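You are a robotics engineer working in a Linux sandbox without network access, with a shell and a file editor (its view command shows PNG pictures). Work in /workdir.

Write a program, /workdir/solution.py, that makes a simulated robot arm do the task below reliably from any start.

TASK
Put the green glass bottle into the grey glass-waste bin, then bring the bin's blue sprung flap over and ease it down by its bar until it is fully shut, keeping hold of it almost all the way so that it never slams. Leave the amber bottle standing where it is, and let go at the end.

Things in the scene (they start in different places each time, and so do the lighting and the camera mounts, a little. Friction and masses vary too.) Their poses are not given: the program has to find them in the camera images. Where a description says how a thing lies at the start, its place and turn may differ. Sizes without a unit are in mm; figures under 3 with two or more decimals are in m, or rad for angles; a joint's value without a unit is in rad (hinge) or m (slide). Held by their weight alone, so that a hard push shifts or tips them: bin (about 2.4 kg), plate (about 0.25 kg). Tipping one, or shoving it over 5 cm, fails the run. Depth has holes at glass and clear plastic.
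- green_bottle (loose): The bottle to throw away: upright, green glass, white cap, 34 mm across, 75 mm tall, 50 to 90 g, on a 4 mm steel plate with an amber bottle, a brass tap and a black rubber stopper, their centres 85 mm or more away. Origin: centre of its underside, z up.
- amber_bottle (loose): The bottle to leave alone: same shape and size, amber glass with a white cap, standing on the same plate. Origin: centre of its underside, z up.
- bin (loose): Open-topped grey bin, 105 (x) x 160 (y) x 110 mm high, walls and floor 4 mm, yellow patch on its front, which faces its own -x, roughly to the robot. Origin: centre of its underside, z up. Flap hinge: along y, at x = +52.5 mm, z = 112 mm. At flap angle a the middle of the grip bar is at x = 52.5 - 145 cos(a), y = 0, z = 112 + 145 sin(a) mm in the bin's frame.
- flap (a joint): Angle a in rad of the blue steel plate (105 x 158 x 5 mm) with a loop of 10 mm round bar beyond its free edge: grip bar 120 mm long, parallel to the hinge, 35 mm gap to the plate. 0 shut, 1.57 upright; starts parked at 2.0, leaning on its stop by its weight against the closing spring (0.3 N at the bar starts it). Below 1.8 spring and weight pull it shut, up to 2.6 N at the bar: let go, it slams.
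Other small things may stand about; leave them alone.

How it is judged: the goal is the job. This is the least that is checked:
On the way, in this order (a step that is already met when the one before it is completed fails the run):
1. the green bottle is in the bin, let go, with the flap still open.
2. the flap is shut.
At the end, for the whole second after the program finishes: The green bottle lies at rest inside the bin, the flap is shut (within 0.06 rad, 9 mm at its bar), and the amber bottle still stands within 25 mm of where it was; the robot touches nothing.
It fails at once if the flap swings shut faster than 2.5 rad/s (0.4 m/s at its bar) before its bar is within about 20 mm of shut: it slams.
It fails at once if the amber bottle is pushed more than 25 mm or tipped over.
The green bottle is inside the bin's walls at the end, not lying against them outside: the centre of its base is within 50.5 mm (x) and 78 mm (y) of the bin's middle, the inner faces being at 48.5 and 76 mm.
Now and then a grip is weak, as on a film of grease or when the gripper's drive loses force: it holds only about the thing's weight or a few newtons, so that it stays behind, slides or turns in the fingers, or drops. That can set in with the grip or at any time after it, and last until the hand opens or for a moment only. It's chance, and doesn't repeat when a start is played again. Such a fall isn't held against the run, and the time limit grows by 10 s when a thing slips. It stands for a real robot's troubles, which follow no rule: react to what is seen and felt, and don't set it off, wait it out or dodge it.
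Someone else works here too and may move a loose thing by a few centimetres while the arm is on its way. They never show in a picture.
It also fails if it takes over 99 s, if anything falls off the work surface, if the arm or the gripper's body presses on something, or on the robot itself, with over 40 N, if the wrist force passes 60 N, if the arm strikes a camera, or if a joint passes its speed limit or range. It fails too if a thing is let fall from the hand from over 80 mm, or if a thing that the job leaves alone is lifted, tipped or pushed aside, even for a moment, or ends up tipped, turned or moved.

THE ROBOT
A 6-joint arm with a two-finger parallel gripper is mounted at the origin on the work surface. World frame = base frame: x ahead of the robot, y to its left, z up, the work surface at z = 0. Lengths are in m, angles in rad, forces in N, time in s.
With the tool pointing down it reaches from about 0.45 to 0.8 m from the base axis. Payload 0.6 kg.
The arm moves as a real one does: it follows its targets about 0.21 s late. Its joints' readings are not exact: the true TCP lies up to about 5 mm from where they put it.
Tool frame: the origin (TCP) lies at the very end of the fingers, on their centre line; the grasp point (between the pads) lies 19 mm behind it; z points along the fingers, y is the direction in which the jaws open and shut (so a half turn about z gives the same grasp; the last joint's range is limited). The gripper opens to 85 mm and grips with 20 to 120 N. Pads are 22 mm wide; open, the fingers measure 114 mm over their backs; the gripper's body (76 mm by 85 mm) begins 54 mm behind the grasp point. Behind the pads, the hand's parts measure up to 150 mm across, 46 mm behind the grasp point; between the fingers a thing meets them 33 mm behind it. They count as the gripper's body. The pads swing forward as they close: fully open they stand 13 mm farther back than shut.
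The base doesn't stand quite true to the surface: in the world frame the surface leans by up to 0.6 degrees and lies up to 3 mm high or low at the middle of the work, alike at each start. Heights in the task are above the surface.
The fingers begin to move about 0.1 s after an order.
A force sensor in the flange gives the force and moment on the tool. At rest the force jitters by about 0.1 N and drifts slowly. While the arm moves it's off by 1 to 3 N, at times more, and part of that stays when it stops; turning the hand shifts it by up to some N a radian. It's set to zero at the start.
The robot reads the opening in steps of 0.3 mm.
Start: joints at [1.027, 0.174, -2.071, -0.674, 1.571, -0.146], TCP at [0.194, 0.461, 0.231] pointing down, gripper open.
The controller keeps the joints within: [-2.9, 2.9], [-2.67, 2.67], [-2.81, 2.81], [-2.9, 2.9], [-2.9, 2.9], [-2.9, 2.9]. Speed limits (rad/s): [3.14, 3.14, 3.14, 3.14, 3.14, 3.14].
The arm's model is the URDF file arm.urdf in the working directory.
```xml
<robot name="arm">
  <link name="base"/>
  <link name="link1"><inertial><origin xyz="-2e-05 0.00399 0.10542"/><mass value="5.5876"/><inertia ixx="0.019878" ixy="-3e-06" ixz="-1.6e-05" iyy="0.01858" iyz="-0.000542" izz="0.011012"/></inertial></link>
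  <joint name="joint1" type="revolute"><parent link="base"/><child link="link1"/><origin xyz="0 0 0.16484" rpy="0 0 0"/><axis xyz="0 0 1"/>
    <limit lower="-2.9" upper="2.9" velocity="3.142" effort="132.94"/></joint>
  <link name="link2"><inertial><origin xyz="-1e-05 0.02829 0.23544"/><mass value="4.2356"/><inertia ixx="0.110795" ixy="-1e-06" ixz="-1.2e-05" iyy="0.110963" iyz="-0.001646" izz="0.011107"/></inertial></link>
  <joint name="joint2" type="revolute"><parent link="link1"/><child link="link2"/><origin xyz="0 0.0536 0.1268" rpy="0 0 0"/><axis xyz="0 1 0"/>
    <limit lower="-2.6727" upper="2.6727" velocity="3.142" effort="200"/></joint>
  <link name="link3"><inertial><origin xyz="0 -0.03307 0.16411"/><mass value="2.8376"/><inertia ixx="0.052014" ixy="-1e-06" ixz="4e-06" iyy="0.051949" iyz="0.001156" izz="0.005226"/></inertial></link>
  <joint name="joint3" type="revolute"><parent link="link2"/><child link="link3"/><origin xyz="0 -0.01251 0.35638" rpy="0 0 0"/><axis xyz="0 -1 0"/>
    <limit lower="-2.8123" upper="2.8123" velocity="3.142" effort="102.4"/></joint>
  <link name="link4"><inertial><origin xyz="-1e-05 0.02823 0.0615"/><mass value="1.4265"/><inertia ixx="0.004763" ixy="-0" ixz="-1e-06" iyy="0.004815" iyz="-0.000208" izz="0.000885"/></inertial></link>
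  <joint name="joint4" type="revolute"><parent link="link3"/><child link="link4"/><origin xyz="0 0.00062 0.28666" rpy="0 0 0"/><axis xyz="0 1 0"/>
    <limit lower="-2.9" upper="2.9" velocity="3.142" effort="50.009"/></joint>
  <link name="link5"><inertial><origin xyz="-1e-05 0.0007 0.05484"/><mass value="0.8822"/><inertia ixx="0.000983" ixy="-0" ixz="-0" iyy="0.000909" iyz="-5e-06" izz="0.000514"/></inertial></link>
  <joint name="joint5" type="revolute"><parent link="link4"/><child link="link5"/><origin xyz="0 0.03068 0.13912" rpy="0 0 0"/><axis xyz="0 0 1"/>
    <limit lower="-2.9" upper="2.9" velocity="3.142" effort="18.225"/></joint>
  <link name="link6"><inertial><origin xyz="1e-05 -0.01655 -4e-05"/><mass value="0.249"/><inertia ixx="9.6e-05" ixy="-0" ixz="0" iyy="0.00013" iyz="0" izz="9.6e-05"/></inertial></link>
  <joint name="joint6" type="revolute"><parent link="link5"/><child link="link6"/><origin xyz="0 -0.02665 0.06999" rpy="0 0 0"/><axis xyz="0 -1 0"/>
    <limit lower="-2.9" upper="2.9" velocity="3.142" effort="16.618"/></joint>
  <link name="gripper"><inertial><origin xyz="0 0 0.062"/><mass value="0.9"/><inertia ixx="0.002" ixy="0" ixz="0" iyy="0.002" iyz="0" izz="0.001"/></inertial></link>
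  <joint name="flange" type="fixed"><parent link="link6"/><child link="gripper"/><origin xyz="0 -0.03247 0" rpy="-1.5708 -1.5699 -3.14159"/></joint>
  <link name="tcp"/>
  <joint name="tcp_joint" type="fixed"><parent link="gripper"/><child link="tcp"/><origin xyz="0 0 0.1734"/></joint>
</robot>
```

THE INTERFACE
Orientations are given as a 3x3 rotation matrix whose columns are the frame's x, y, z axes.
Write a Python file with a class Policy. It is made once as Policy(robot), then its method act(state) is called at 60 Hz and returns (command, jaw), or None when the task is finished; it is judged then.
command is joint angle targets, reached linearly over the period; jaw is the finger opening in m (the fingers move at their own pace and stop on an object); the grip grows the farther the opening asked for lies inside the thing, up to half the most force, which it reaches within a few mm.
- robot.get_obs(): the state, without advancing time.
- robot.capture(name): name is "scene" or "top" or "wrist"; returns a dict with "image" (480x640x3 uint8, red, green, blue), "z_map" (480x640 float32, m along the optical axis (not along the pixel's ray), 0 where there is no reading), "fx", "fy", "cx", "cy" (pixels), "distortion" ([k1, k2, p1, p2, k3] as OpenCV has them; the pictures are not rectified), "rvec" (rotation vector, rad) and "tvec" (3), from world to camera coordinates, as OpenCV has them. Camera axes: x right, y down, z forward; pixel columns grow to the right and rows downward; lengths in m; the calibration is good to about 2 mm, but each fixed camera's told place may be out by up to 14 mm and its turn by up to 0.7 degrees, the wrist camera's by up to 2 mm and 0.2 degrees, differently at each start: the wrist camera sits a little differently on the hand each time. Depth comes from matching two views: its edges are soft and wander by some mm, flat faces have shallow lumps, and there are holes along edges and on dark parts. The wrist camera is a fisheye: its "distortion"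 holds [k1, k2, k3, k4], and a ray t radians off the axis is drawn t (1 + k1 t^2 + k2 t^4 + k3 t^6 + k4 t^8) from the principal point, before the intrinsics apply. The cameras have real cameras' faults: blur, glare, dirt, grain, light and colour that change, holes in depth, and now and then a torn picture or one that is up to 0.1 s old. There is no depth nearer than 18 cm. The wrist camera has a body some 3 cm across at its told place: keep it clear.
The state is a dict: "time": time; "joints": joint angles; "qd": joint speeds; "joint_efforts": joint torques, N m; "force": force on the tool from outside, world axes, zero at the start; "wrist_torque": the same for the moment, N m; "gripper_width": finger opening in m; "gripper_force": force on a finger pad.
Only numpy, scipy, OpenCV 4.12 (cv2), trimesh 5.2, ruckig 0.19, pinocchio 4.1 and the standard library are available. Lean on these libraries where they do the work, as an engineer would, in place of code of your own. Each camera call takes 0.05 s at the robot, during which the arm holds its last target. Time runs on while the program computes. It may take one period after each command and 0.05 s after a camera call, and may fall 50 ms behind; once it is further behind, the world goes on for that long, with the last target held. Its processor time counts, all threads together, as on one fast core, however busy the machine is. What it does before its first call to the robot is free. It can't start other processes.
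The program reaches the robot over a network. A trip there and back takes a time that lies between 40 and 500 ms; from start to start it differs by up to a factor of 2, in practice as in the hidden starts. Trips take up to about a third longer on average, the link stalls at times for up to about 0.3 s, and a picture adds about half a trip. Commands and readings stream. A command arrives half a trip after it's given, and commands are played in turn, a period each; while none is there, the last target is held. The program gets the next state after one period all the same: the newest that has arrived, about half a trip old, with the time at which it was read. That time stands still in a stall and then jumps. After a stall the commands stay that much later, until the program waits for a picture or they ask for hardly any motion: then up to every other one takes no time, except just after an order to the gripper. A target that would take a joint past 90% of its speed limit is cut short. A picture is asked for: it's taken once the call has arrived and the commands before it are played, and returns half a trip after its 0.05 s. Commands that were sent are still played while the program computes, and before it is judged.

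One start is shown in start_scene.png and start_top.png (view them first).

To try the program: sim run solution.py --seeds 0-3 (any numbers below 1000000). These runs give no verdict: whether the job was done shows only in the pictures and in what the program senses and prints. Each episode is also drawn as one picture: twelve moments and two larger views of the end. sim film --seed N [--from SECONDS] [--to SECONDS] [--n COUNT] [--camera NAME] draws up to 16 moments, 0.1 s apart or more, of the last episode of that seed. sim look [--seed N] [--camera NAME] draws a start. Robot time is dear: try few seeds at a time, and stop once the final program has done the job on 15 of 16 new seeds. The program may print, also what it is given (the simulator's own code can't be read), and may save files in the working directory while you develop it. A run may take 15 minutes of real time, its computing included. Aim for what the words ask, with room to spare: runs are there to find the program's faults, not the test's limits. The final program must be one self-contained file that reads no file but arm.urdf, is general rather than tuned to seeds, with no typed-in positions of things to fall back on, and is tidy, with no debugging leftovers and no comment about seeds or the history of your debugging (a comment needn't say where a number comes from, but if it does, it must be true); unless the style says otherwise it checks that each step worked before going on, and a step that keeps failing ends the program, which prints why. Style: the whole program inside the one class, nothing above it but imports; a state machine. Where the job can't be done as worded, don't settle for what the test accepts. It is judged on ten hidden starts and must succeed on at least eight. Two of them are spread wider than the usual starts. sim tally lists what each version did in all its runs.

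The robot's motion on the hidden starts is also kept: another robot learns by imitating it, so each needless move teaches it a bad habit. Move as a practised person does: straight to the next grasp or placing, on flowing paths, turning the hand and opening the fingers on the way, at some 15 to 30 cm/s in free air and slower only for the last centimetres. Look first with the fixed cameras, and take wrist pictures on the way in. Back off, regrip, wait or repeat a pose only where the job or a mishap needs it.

View /workdir/start_scene.png

View /workdir/start_top.png

```bash
cd /workdir; ls -la; sim --help; sim run --help; sim look --help; sim film --help; nproc; python -V; cat arm.urdf | head -5
```

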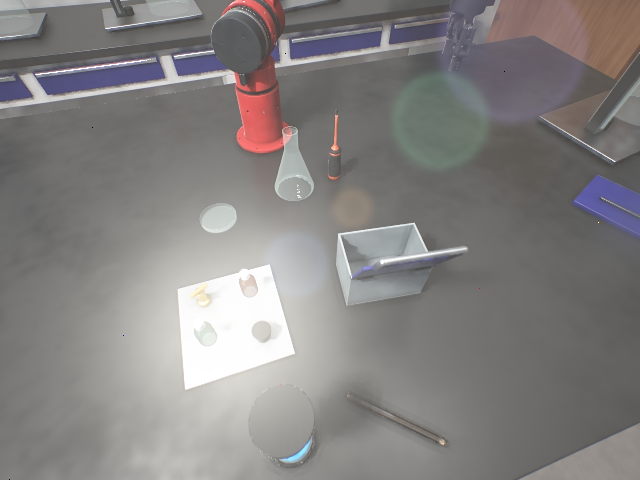

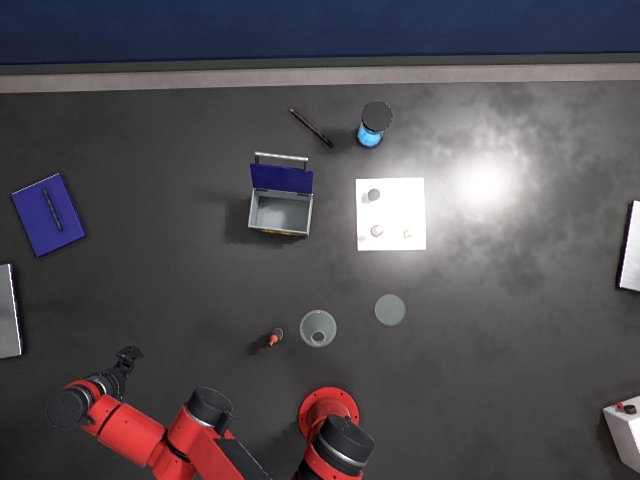

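```text
total 624
drwxr-xr-x  3 agent agent   4096 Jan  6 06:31 .
drwxr-xr-x 23 root  root    4096 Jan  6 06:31 ..
-rw-r--r--  1 agent agent   3061 Jan  1  1970 arm.urdf
drwxr-xr-x  2 agent agent   4096 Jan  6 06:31 pics
-rw-r--r--  1 agent agent 246224 Jan  1  1970 start_scene.png
-rw-r--r--  1 agent agent 372353 Jan  1  1970 start_top.png
usage: sim [-h] {run,look,film,tally} ...

positional arguments:
  {run,look,film,tally}

options:
  -h, --help            show this help message and exit
usage: sim run [-h] [--seeds SEEDS] [--film] program

positional arguments:
  program

options:
  -h, --help     show this help message and exit
  --seeds SEEDS
  --film
usage: sim look [-h] [--seed SEED] [--camera CAMERA]

options:
  -h, --help       show this help message and exit
  --seed SEED
  --camera CAMERA
usage: sim film [-h] [--seed SEED] [--from START] [--to STOP] [--n N]
                [--camera CAMERA]

options:
  -h, --help       show this help message and exit
  --seed SEED
  --from START
  --to STOP
  --n N
  --camera CAMERA
4
Python 3.13.15
<robot name="arm">
  <link name="base"/>
  <link name="link1"><inertial><origin xyz="-2e-05 0.00399 0.10542"/><mass value="5.5876"/><inertia ixx="0.019878" ixy="-3e-06" ixz="-1.6e-05" iyy="0.01858" iyz="-0.000542" izz="0.011012"/></inertial></link>
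  <joint name="joint1" type="revolute"><parent link="base"/><child link="link1"/><origin xyz="0 0 0.16484" rpy="0 0 0"/><axis xyz="0 0 1"/>
    <limit lower="-2.9" upper="2.9" velocity="3.142" effort="132.94"/></joint>
```

```bash
cd /workdir; for s in 1 2 3; do for c in scene top wrist; do sim look --seed $s --camera $c; done; done; ls pics; sim tally
```

```text
picture: /workdir/pics/look_1.png
picture: /workdir/pics/look_2.png
picture: /workdir/pics/look_3.png
picture: /workdir/pics/look_4.png
picture: /workdir/pics/look_5.png
picture: /workdir/pics/look_6.png
picture: /workdir/pics/look_7.png
picture: /workdir/pics/look_8.png
picture: /workdir/pics/look_9.png
look_1.png
look_2.png
look_3.png
look_4.png
look_5.png
look_6.png
look_7.png
look_8.png
look_9.png
no runs yet
```

```bash
cd /workdir; python -c "
import cv2,numpy as np
im=[cv2.imread(f'pics/look_{i}.png') for i in range(1,10)]
print([i.shape for i in im])
cv2.imwrite('m.png',np.vstack([np.hstack(im[i:i+3]) for i in (0,3,6)]))"
```

View /workdir/m.png

```text
[(480, 640, 3), (480, 640, 3), (480, 640, 3), (480, 640, 3), (480, 640, 3), (480, 640, 3), (480, 640, 3), (480, 640, 3), (480, 640, 3)]
```

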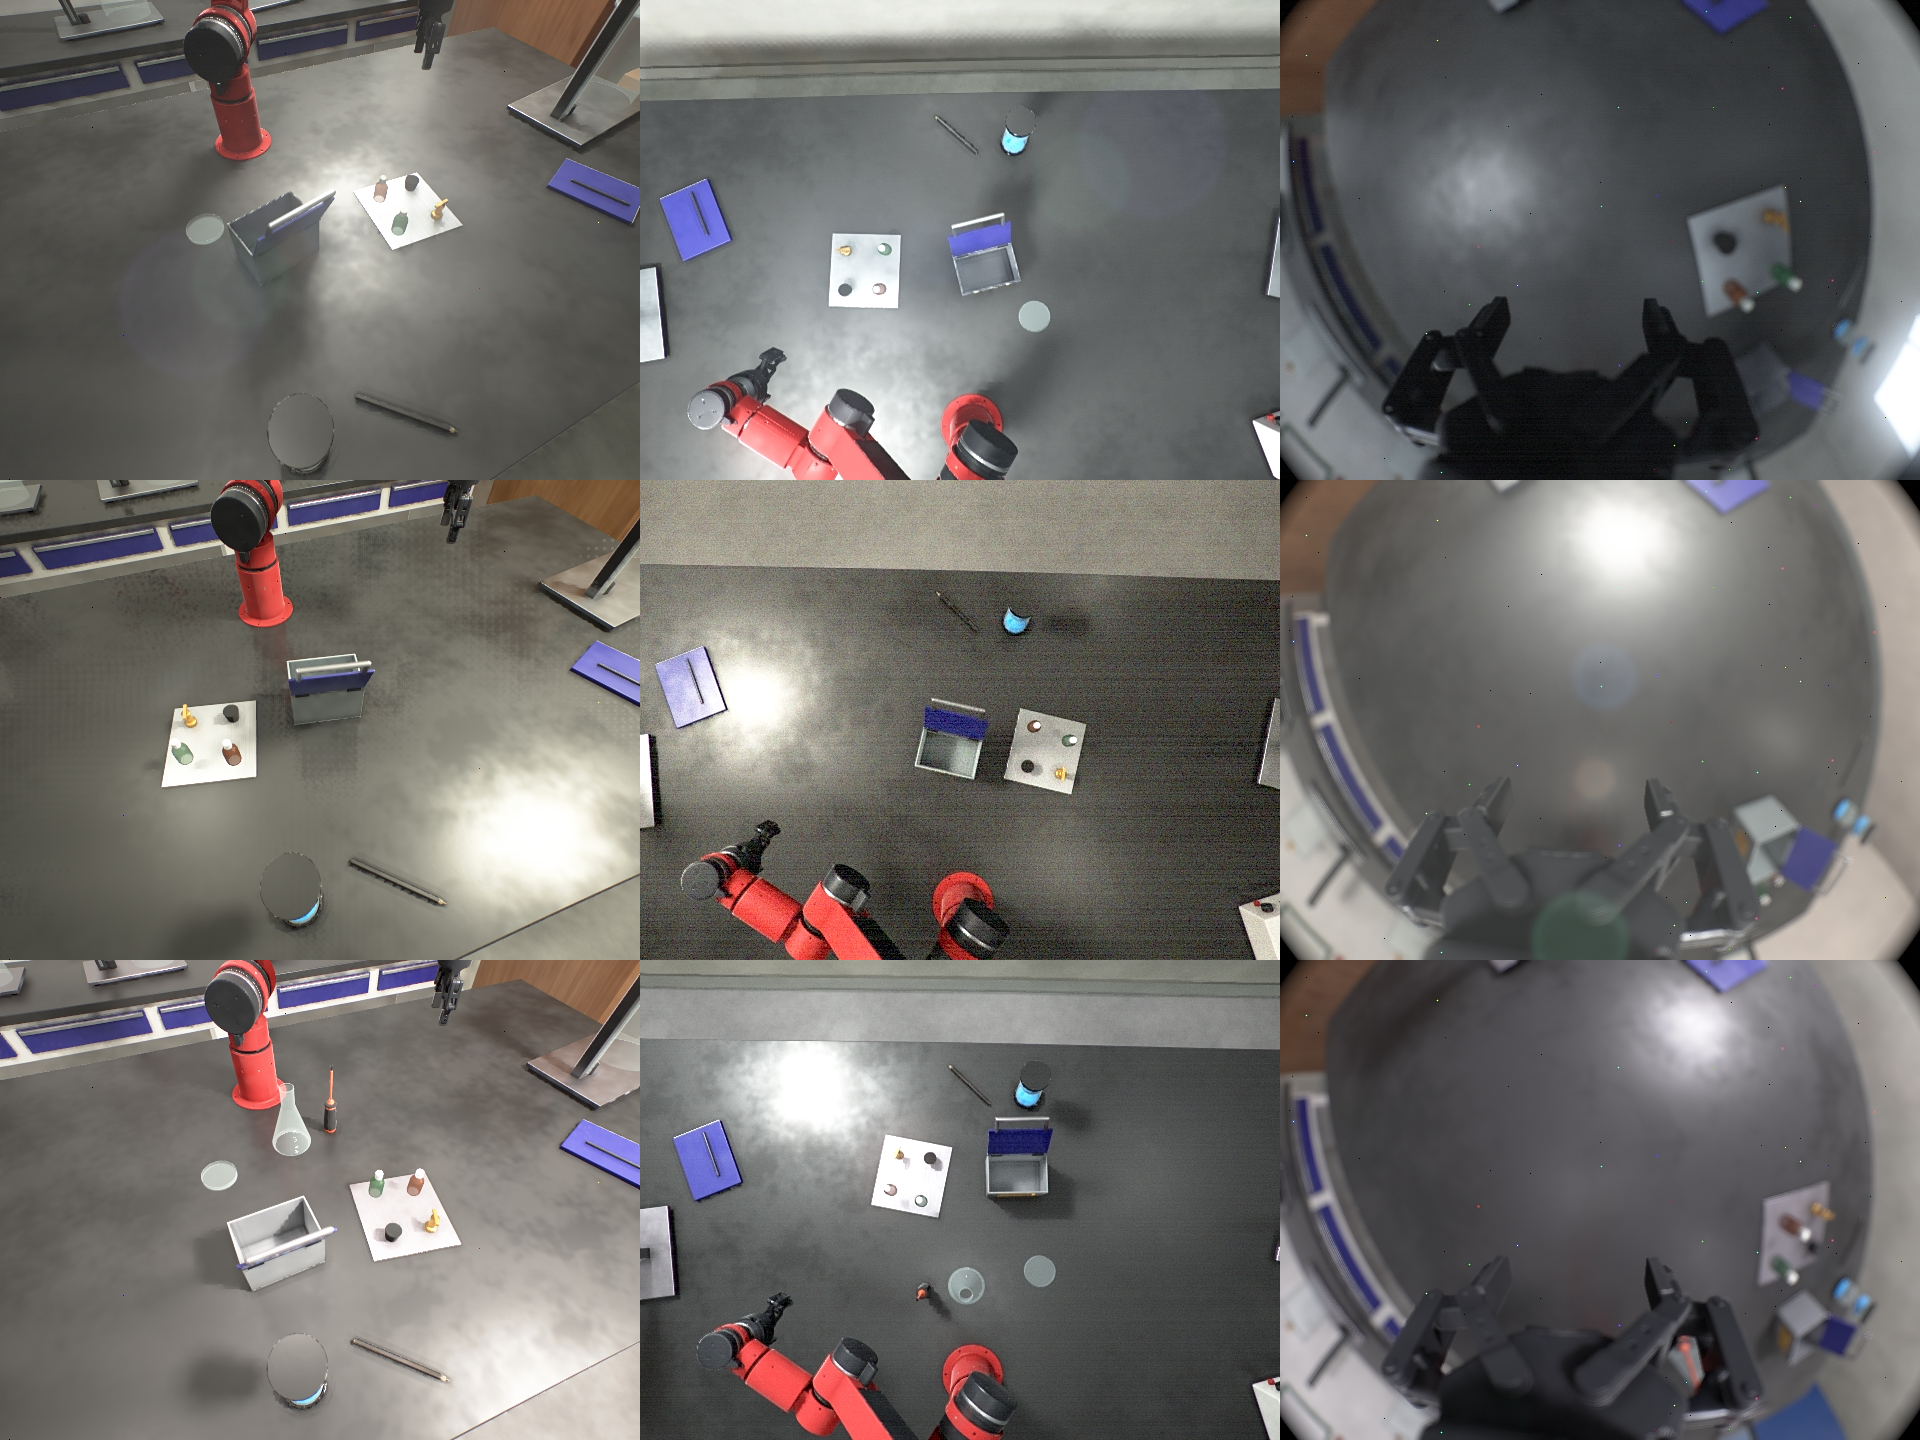

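```bash
cd /workdir; mkdir -p data; cat > probe.py <<'E'
import numpy as np, pickle, time, os, glob
class Policy:
    def __init__(s, robot):
        s.r=robot; s.n=0
    def act(s, st):
        d={'st':st}
        for c in ('top','scene','wrist'):
            t=s.r.get_obs()['time']
            d[c]=s.r.capture(c)
            print(c,t,s.r.get_obs()['time'])
        n=len(glob.glob('data/p_*.pkl'))
        pickle.dump(d,open(f'data/p_{n}_{os.getpid()}.pkl','wb'))
        print(n, [a for a in dir(s.r) if not a.startswith('_')])
        return None
E
time sim run probe.py --seeds 0-3; ls data pics
```

```text
seed 0: ran (3.09 s)
  peaks (forces smoothed over 0.04 s; joint_speed as a share of its limit): {'wrist_N': 0.04, 'joint_speed': 0.0}
  printed:
    top 0.0 0.4083
    scene 0.4083 1.025
    wrist 1.025 1.625
    3 ['IKError', 'capture', 'get_obs']
seed 1: ran (2.44 s)
  peaks (forces smoothed over 0.04 s; joint_speed as a share of its limit): {'wrist_N': 0.04, 'joint_speed': 0.0}
  printed:
    top 0.0 0.2583
    scene 0.2583 0.6583
    wrist 0.6583 1.0333
    1 ['IKError', 'capture', 'get_obs']
seed 2: ran (3.14 s)
  peaks (forces smoothed over 0.04 s; joint_speed as a share of its limit): {'wrist_N': 0.04, 'joint_speed': 0.0}
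  printed:
    top 0.0 0.4333
    scene 0.4333 1.05
    wrist 1.05 1.65
    2 ['IKError', 'capture', 'get_obs']
seed 3: ran (2.59 s)
  peaks (forces smoothed over 0.04 s; joint_speed as a share of its limit): {'wrist_N': 0.04, 'joint_speed': 0.0}
  printed:
    top 0.0 0.3167
    scene 0.3167 0.725
    wrist 0.725 1.15
    0 ['IKError', 'capture', 'get_obs']
4 run
data:
p_0_1481.pkl
p_1_1480.pkl
p_2_1479.pkl
p_3_1478.pkl

pics:
look_1.png
look_2.png
look_3.png
look_4.png
look_5.png
look_6.png
look_7.png
look_8.png
look_9.png

real	0m6.808s
user	0m0.024s
sys	0m0.004s
```

```bash
cd /workdir; mv data/p_3_* data/s0.pkl; mv data/p_1_* data/s1.pkl; mv data/p_2_* data/s2.pkl; mv data/p_0_* data/s3.pkl
cat > look.py <<'E'
import pickle,cv2,numpy as np
np.set_printoptions(precision=4,suppress=True)
import pinocchio as pin
m=pin.buildModelFromUrdf('arm.urdf');dd=m.createData()
rows=[]
for s in range(4):
    d=pickle.load(open(f'data/s{s}.pkl','rb'))
    if s==0: print(d['st'])
    pin.framesForwardKinematics(m,dd,np.array(d['st']['joints']));T=dd.oMf[m.getFrameId('tcp')].homogeneous
    row=[]
    for c in ('top','scene','wrist'):
        k=d[c];R=cv2.Rodrigues(np.array(k['rvec']))[0];p=-R.T@np.ravel(k['tvec'])
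        print(s,c,[round(k[x],1) for x in('fx','fy','cx','cy')],np.array(k['distortion']),p,R[2], list(k.keys()) if s==0 else '')
        if c=='wrist':
            C=np.eye(4);C[:3,:3]=R.T;C[:3,3]=p
            print(np.linalg.inv(T)@C); print(T)
        z=k['z_map'];v,u=np.mgrid[:480,:640]
        K=np.array([[k['fx'],0,k['cx']],[0,k['fy'],k['cy']],[0,0,1]])
        uv=np.stack([u,v],-1).reshape(-1,1,2).astype(float)
        n=(cv2.fisheye.undistortPoints(uv,K,np.array(k['distortion'])) if c=='wrist' else cv2.undistortPoints(uv,K,np.array(k['distortion']))).reshape(480,640,2)
        P=np.dstack([n*z[...,None],z])@R+p
        h=cv2.applyColorMap(np.clip((P[...,2]+.02)/.28*255,0,255).astype(np.uint8),cv2.COLORMAP_TURBO);h[z==0]=0
        row.append(h)
    rows.append(np.hstack(row))
cv2.imwrite('m.png',np.vstack(rows[:3]))
E
python look.py
```

View /workdir/m.png

```text
{'time': 0.0, 'joints': array([ 1.0268,  0.1737, -2.0801, -0.6685,  1.5708, -0.1462]), 'qd': array([ 0.0015, -0.001 , -0.0021, -0.0014, -0.0012, -0.0003]), 'joint_efforts': array([ -0.1269, -24.2003,  15.8577,  -4.6748,  -0.0066,   0.004 ]), 'force': array([0., 0., 0.]), 'wrist_torque': array([-0.    , -0.0005,  0.0003]), 'gripper_force': 0.0, 'gripper_width': 0.085407}
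0 top [432.1, 431.6, 324.2, 239.8] [-0.0562  0.0644  0.0006  0.0008 -0.0208] [0.4284 0.0139 1.2335] [ 0.0787 -0.008  -0.9969] ['image', 'z_map', 'fx', 'fy', 'cx', 'cy', 'distortion', 'rvec', 'tvec']
0 scene [329.5, 329.5, 319.5, 239.5] [-0.0091  0.0116  0.      0.      0.    ] [ 0.8779 -0.1299  0.6633] [-0.5406  0.2101 -0.8146] ['image', 'z_map', 'fx', 'fy', 'cx', 'cy', 'distortion', 'rvec', 'tvec']
0 wrist [246.7, 246.7, 319.1, 249.4] [-0.0226  0.0027 -0.0017 -0.    ] [0.2393 0.5279 0.3673] [-0.1321 -0.3084 -0.942 ] ['image', 'z_map', 'fx', 'fy', 'cx', 'cy', 'distortion', 'rvec', 'tvec']
[[-0.0001 -0.9467 -0.322   0.0824]
 [ 1.     -0.0001 -0.      0.016 ]
 [ 0.     -0.322   0.9467 -0.1423]
 [ 0.      0.      0.      1.    ]]
[[ 0.3882  0.9216 -0.0075  0.1915]
 [ 0.9215 -0.3882 -0.0124  0.4564]
 [-0.0143 -0.0021 -0.9999  0.2262]
 [ 0.      0.      0.      1.    ]]
1 top [432.1, 431.6, 324.2, 239.8] [-0.0562  0.0644  0.0006  0.0008 -0.0208] [0.4011 0.0275 1.2484] [ 0.0891  0.0006 -0.996 ] 
1 scene [329.5, 329.5, 319.5, 239.5] [-0.0091  0.0116  0.      0.      0.    ] [ 0.8838 -0.1492  0.6173] [-0.5555  0.2585 -0.7903] 
1 wrist [246.7, 246.7, 319.1, 249.4] [-0.0226  0.0027 -0.0017 -0.    ] [0.2393 0.5279 0.3673] [-0.1321 -0.3084 -0.942 ] 
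[[-0.     -0.9468 -0.322   0.0824]
 [ 1.     -0.     -0.      0.016 ]
 [ 0.     -0.322   0.9468 -0.1424]
 [ 0.      0.      0.      1.    ]]
[[ 0.3882  0.9215 -0.0075  0.1915]
 [ 0.9215 -0.3883 -0.0124  0.4564]
 [-0.0144 -0.0021 -0.9999  0.2262]
 [ 0.      0.      0.      1.    ]]
2 top [432.1, 431.6, 324.2, 239.8] [-0.0562  0.0644  0.0006  0.0008 -0.0208] [0.4197 0.0407 1.2624] [ 0.0878 -0.028  -0.9957] 
2 scene [329.5, 329.5, 319.5, 239.5] [-0.0091  0.0116  0.      0.      0.    ] [ 0.8945 -0.1174  0.6409] [-0.5529  0.1837 -0.8128] 
2 wrist [246.7, 246.7, 319.1, 249.4] [-0.0226  0.0027 -0.0017 -0.    ] [0.2393 0.5279 0.3673] [-0.1321 -0.3084 -0.942 ] 
[[-0.     -0.9468 -0.322   0.0824]
 [ 1.     -0.     -0.      0.016 ]
 [ 0.     -0.322   0.9468 -0.1424]
 [ 0.      0.      0.      1.    ]]
[[ 0.3882  0.9215 -0.0075  0.1915]
 [ 0.9215 -0.3883 -0.0124  0.4564]
 [-0.0144 -0.0021 -0.9999  0.2262]
 [ 0.      0.      0.      1.    ]]
3 top [432.1, 431.6, 324.2, 239.8] [-0.0562  0.0644  0.0006  0.0008 -0.0208] [0.4318 0.0244 1.2616] [ 0.054   0.0002 -0.9985] 
3 scene [329.5, 329.5, 319.5, 239.5] [-0.0091  0.0116  0.      0.      0.    ] [ 0.8963 -0.1311  0.6429] [-0.548   0.199  -0.8125] 
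3 wrist [246.7, 246.7, 319.1, 249.4] [-0.0226  0.0027 -0.0017 -0.    ] [0.2393 0.5279 0.3673] [-0.1322 -0.3084 -0.942 ] 
[[-0.     -0.9468 -0.322   0.0824]
 [ 1.     -0.     -0.      0.016 ]
 [-0.     -0.322   0.9468 -0.1424]
 [ 0.      0.      0.      1.    ]]
[[ 0.3882  0.9216 -0.0076  0.1915]
 [ 0.9215 -0.3883 -0.0124  0.4564]
 [-0.0144 -0.0022 -0.9999  0.2262]
 [ 0.      0.      0.      1.    ]]
```

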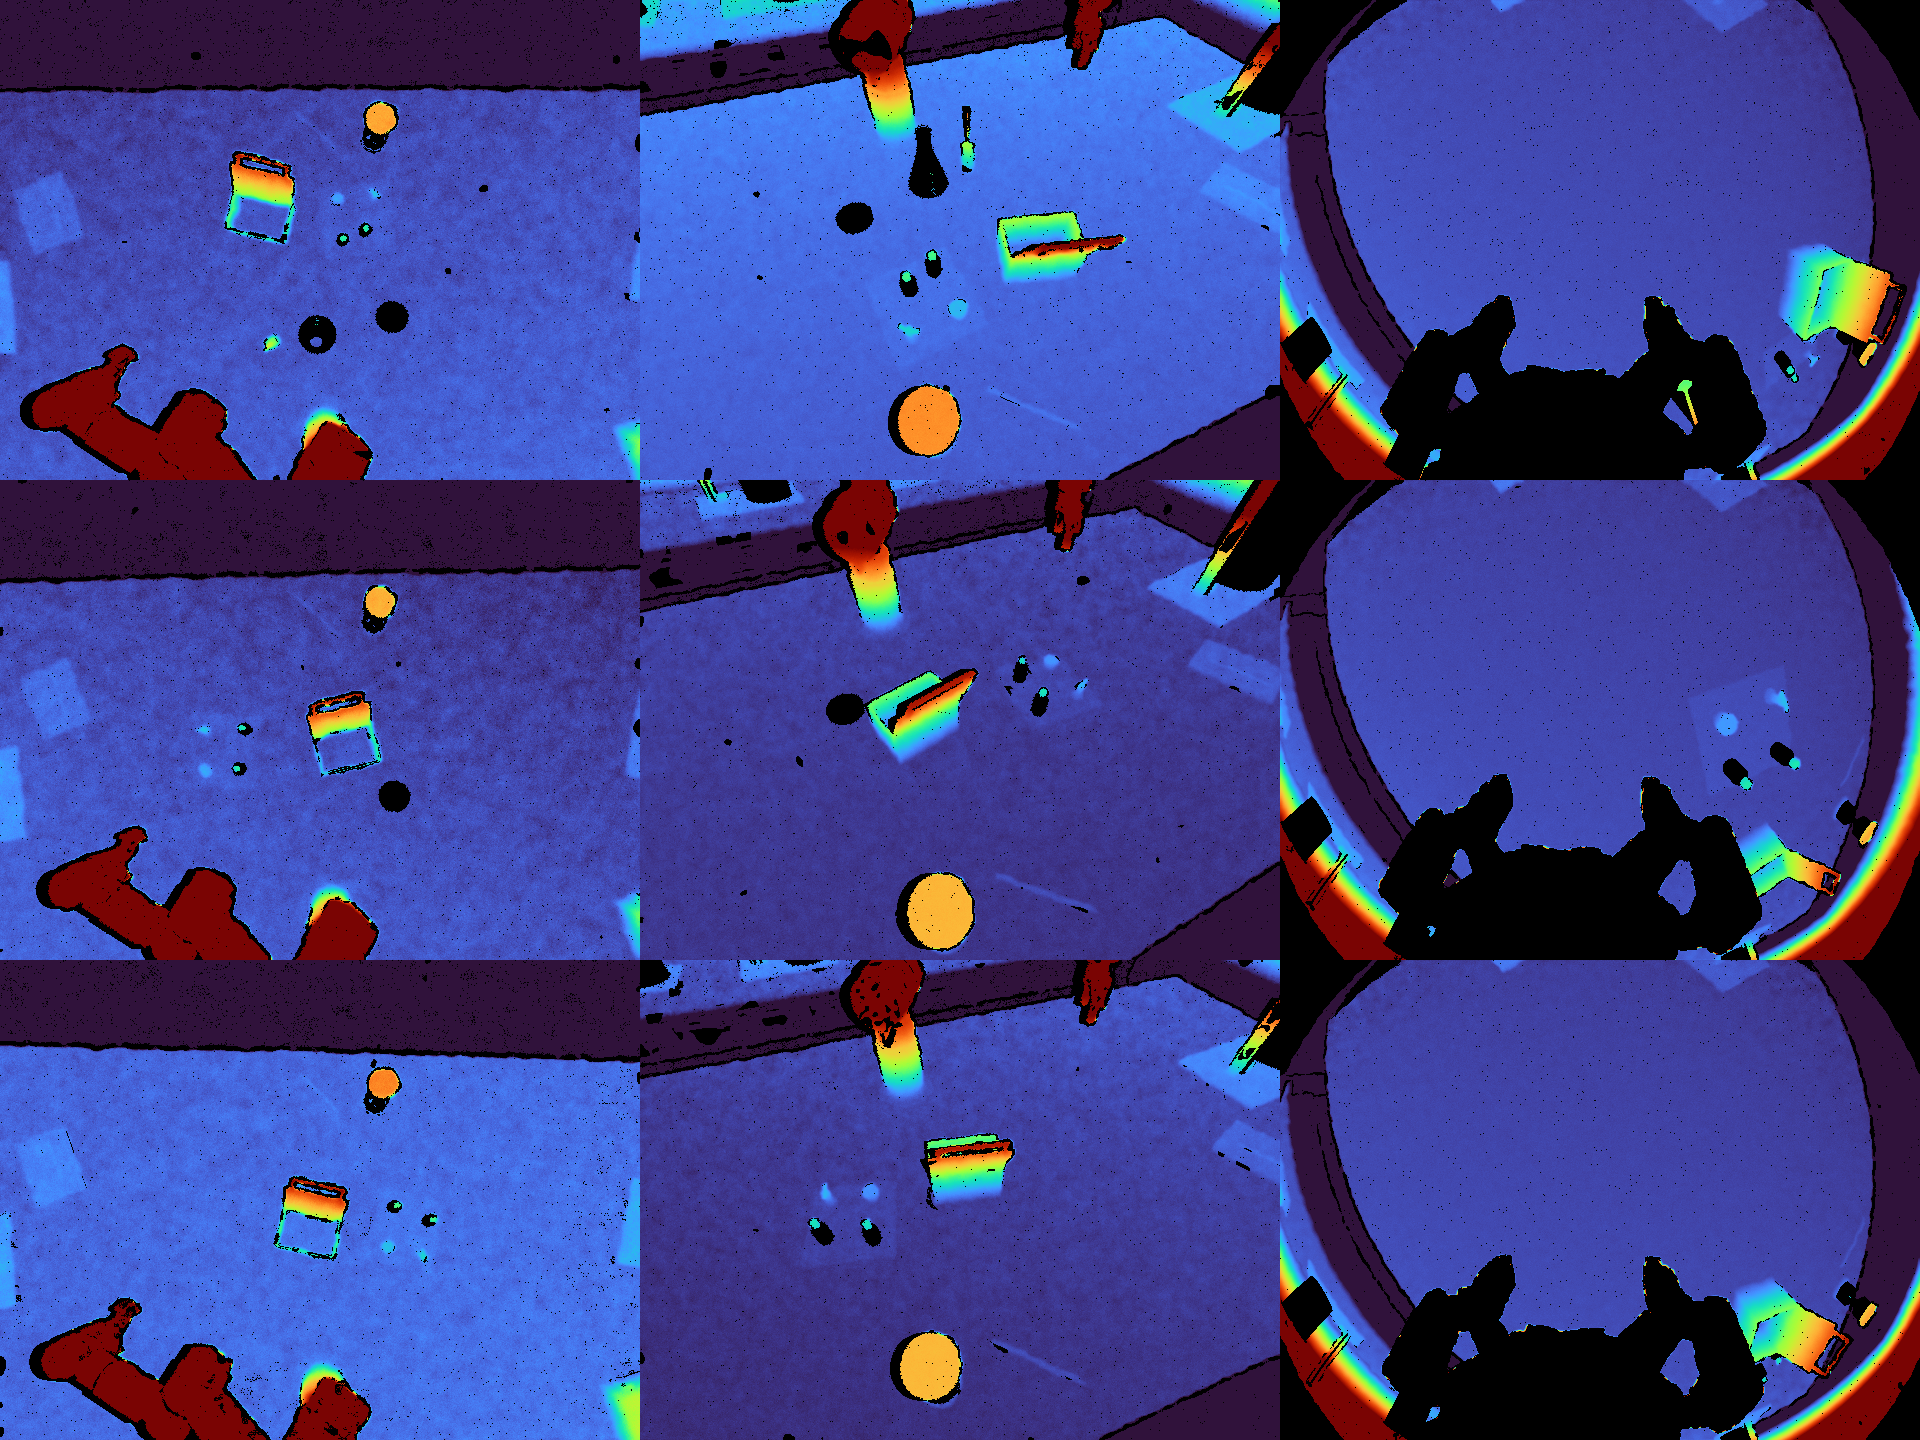

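```bash
cd /workdir; cat > util.py <<'E'
import pickle,cv2,numpy as np
np.set_printoptions(precision=4,suppress=True,linewidth=160)
def cloud(k):
    R=cv2.Rodrigues(np.array(k['rvec']))[0];p=-R.T@np.ravel(k['tvec'])
    z=k['z_map'];v,u=np.mgrid[:480,:640]
    K=np.array([[k['fx'],0,k['cx']],[0,k['fy'],k['cy']],[0,0,1]])
    uv=np.stack([u,v],-1).reshape(-1,1,2).astype(float)
    n=(cv2.fisheye.undistortPoints(uv,K,np.array(k['distortion'])) if len(k['distortion'])==4 else cv2.undistortPoints(uv,K,np.array(k['distortion']))).reshape(480,640,2)
    return np.dstack([n*z[...,None],z])@R+p
def hm(k,top=.28):
    P=cloud(k);h=cv2.applyColorMap(np.clip((P[...,2]+.02)/top*255,0,255).astype(np.uint8),cv2.COLORMAP_TURBO);h[k['z_map']==0]=0
    return h
E
python - <<'E'
from util import *
rows=[]
for s,(u,v) in zip(range(4),[(290,290),(400,210),(210,260),(405,255)]):
    d=pickle.load(open(f'data/s{s}.pkl','rb'));k=d['scene']
    c=lambda im:cv2.resize(im[v-60:v+60,u-60:u+60],None,fx=4,fy=4,interpolation=cv2.INTER_CUBIC)
    rows.append(np.vstack([c(k['image'][...,::-1]),c(hm(k,.12))]))
    P=cloud(d['top']);m=(P[...,2]>.09)&(P[...,2]<.3)&(d['top']['z_map']>0)&(P[...,0]>.25)&(abs(P[...,1])<.35)
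    n,l,st,ce=cv2.connectedComponentsWithStats(cv2.dilate(m.astype(np.uint8),np.ones((3,3))))
    for i in range(1,n):
        if st[i,4]>60: Q=P[(l==i)&m];print(s,len(Q),Q.min(0),Q.max(0))
cv2.imwrite('m.png',np.hstack(rows))
E
```

View /workdir/m.png

```text
0 721 [ 0.7803 -0.1809  0.0969] [ 0.8936 -0.1043  0.1855]
0 1926 [0.556  0.0839 0.09  ] [0.746  0.2628 0.2463]
0 65 [0.2502 0.1311 0.0908] [0.2644 0.1574 0.1432]
1 686 [ 0.7618 -0.1663  0.0905] [ 0.8758 -0.0843  0.1795]
1 1476 [ 0.4557 -0.0947  0.0901] [0.5611 0.0682 0.2436]
2 688 [ 0.7845 -0.1854  0.0905] [ 0.8777 -0.1003  0.196 ]
2 1482 [ 0.4658 -0.0421  0.0909] [0.5653 0.1161 0.259 ]
3 716 [ 0.7736 -0.1913  0.1107] [ 0.8726 -0.1137  0.1927]
3 1696 [ 0.6011 -0.198   0.0902] [ 0.7273 -0.031   0.2534]
3 47 [ 0.5214 -0.1993  0.0904] [ 0.5789 -0.1838  0.102 ]
```

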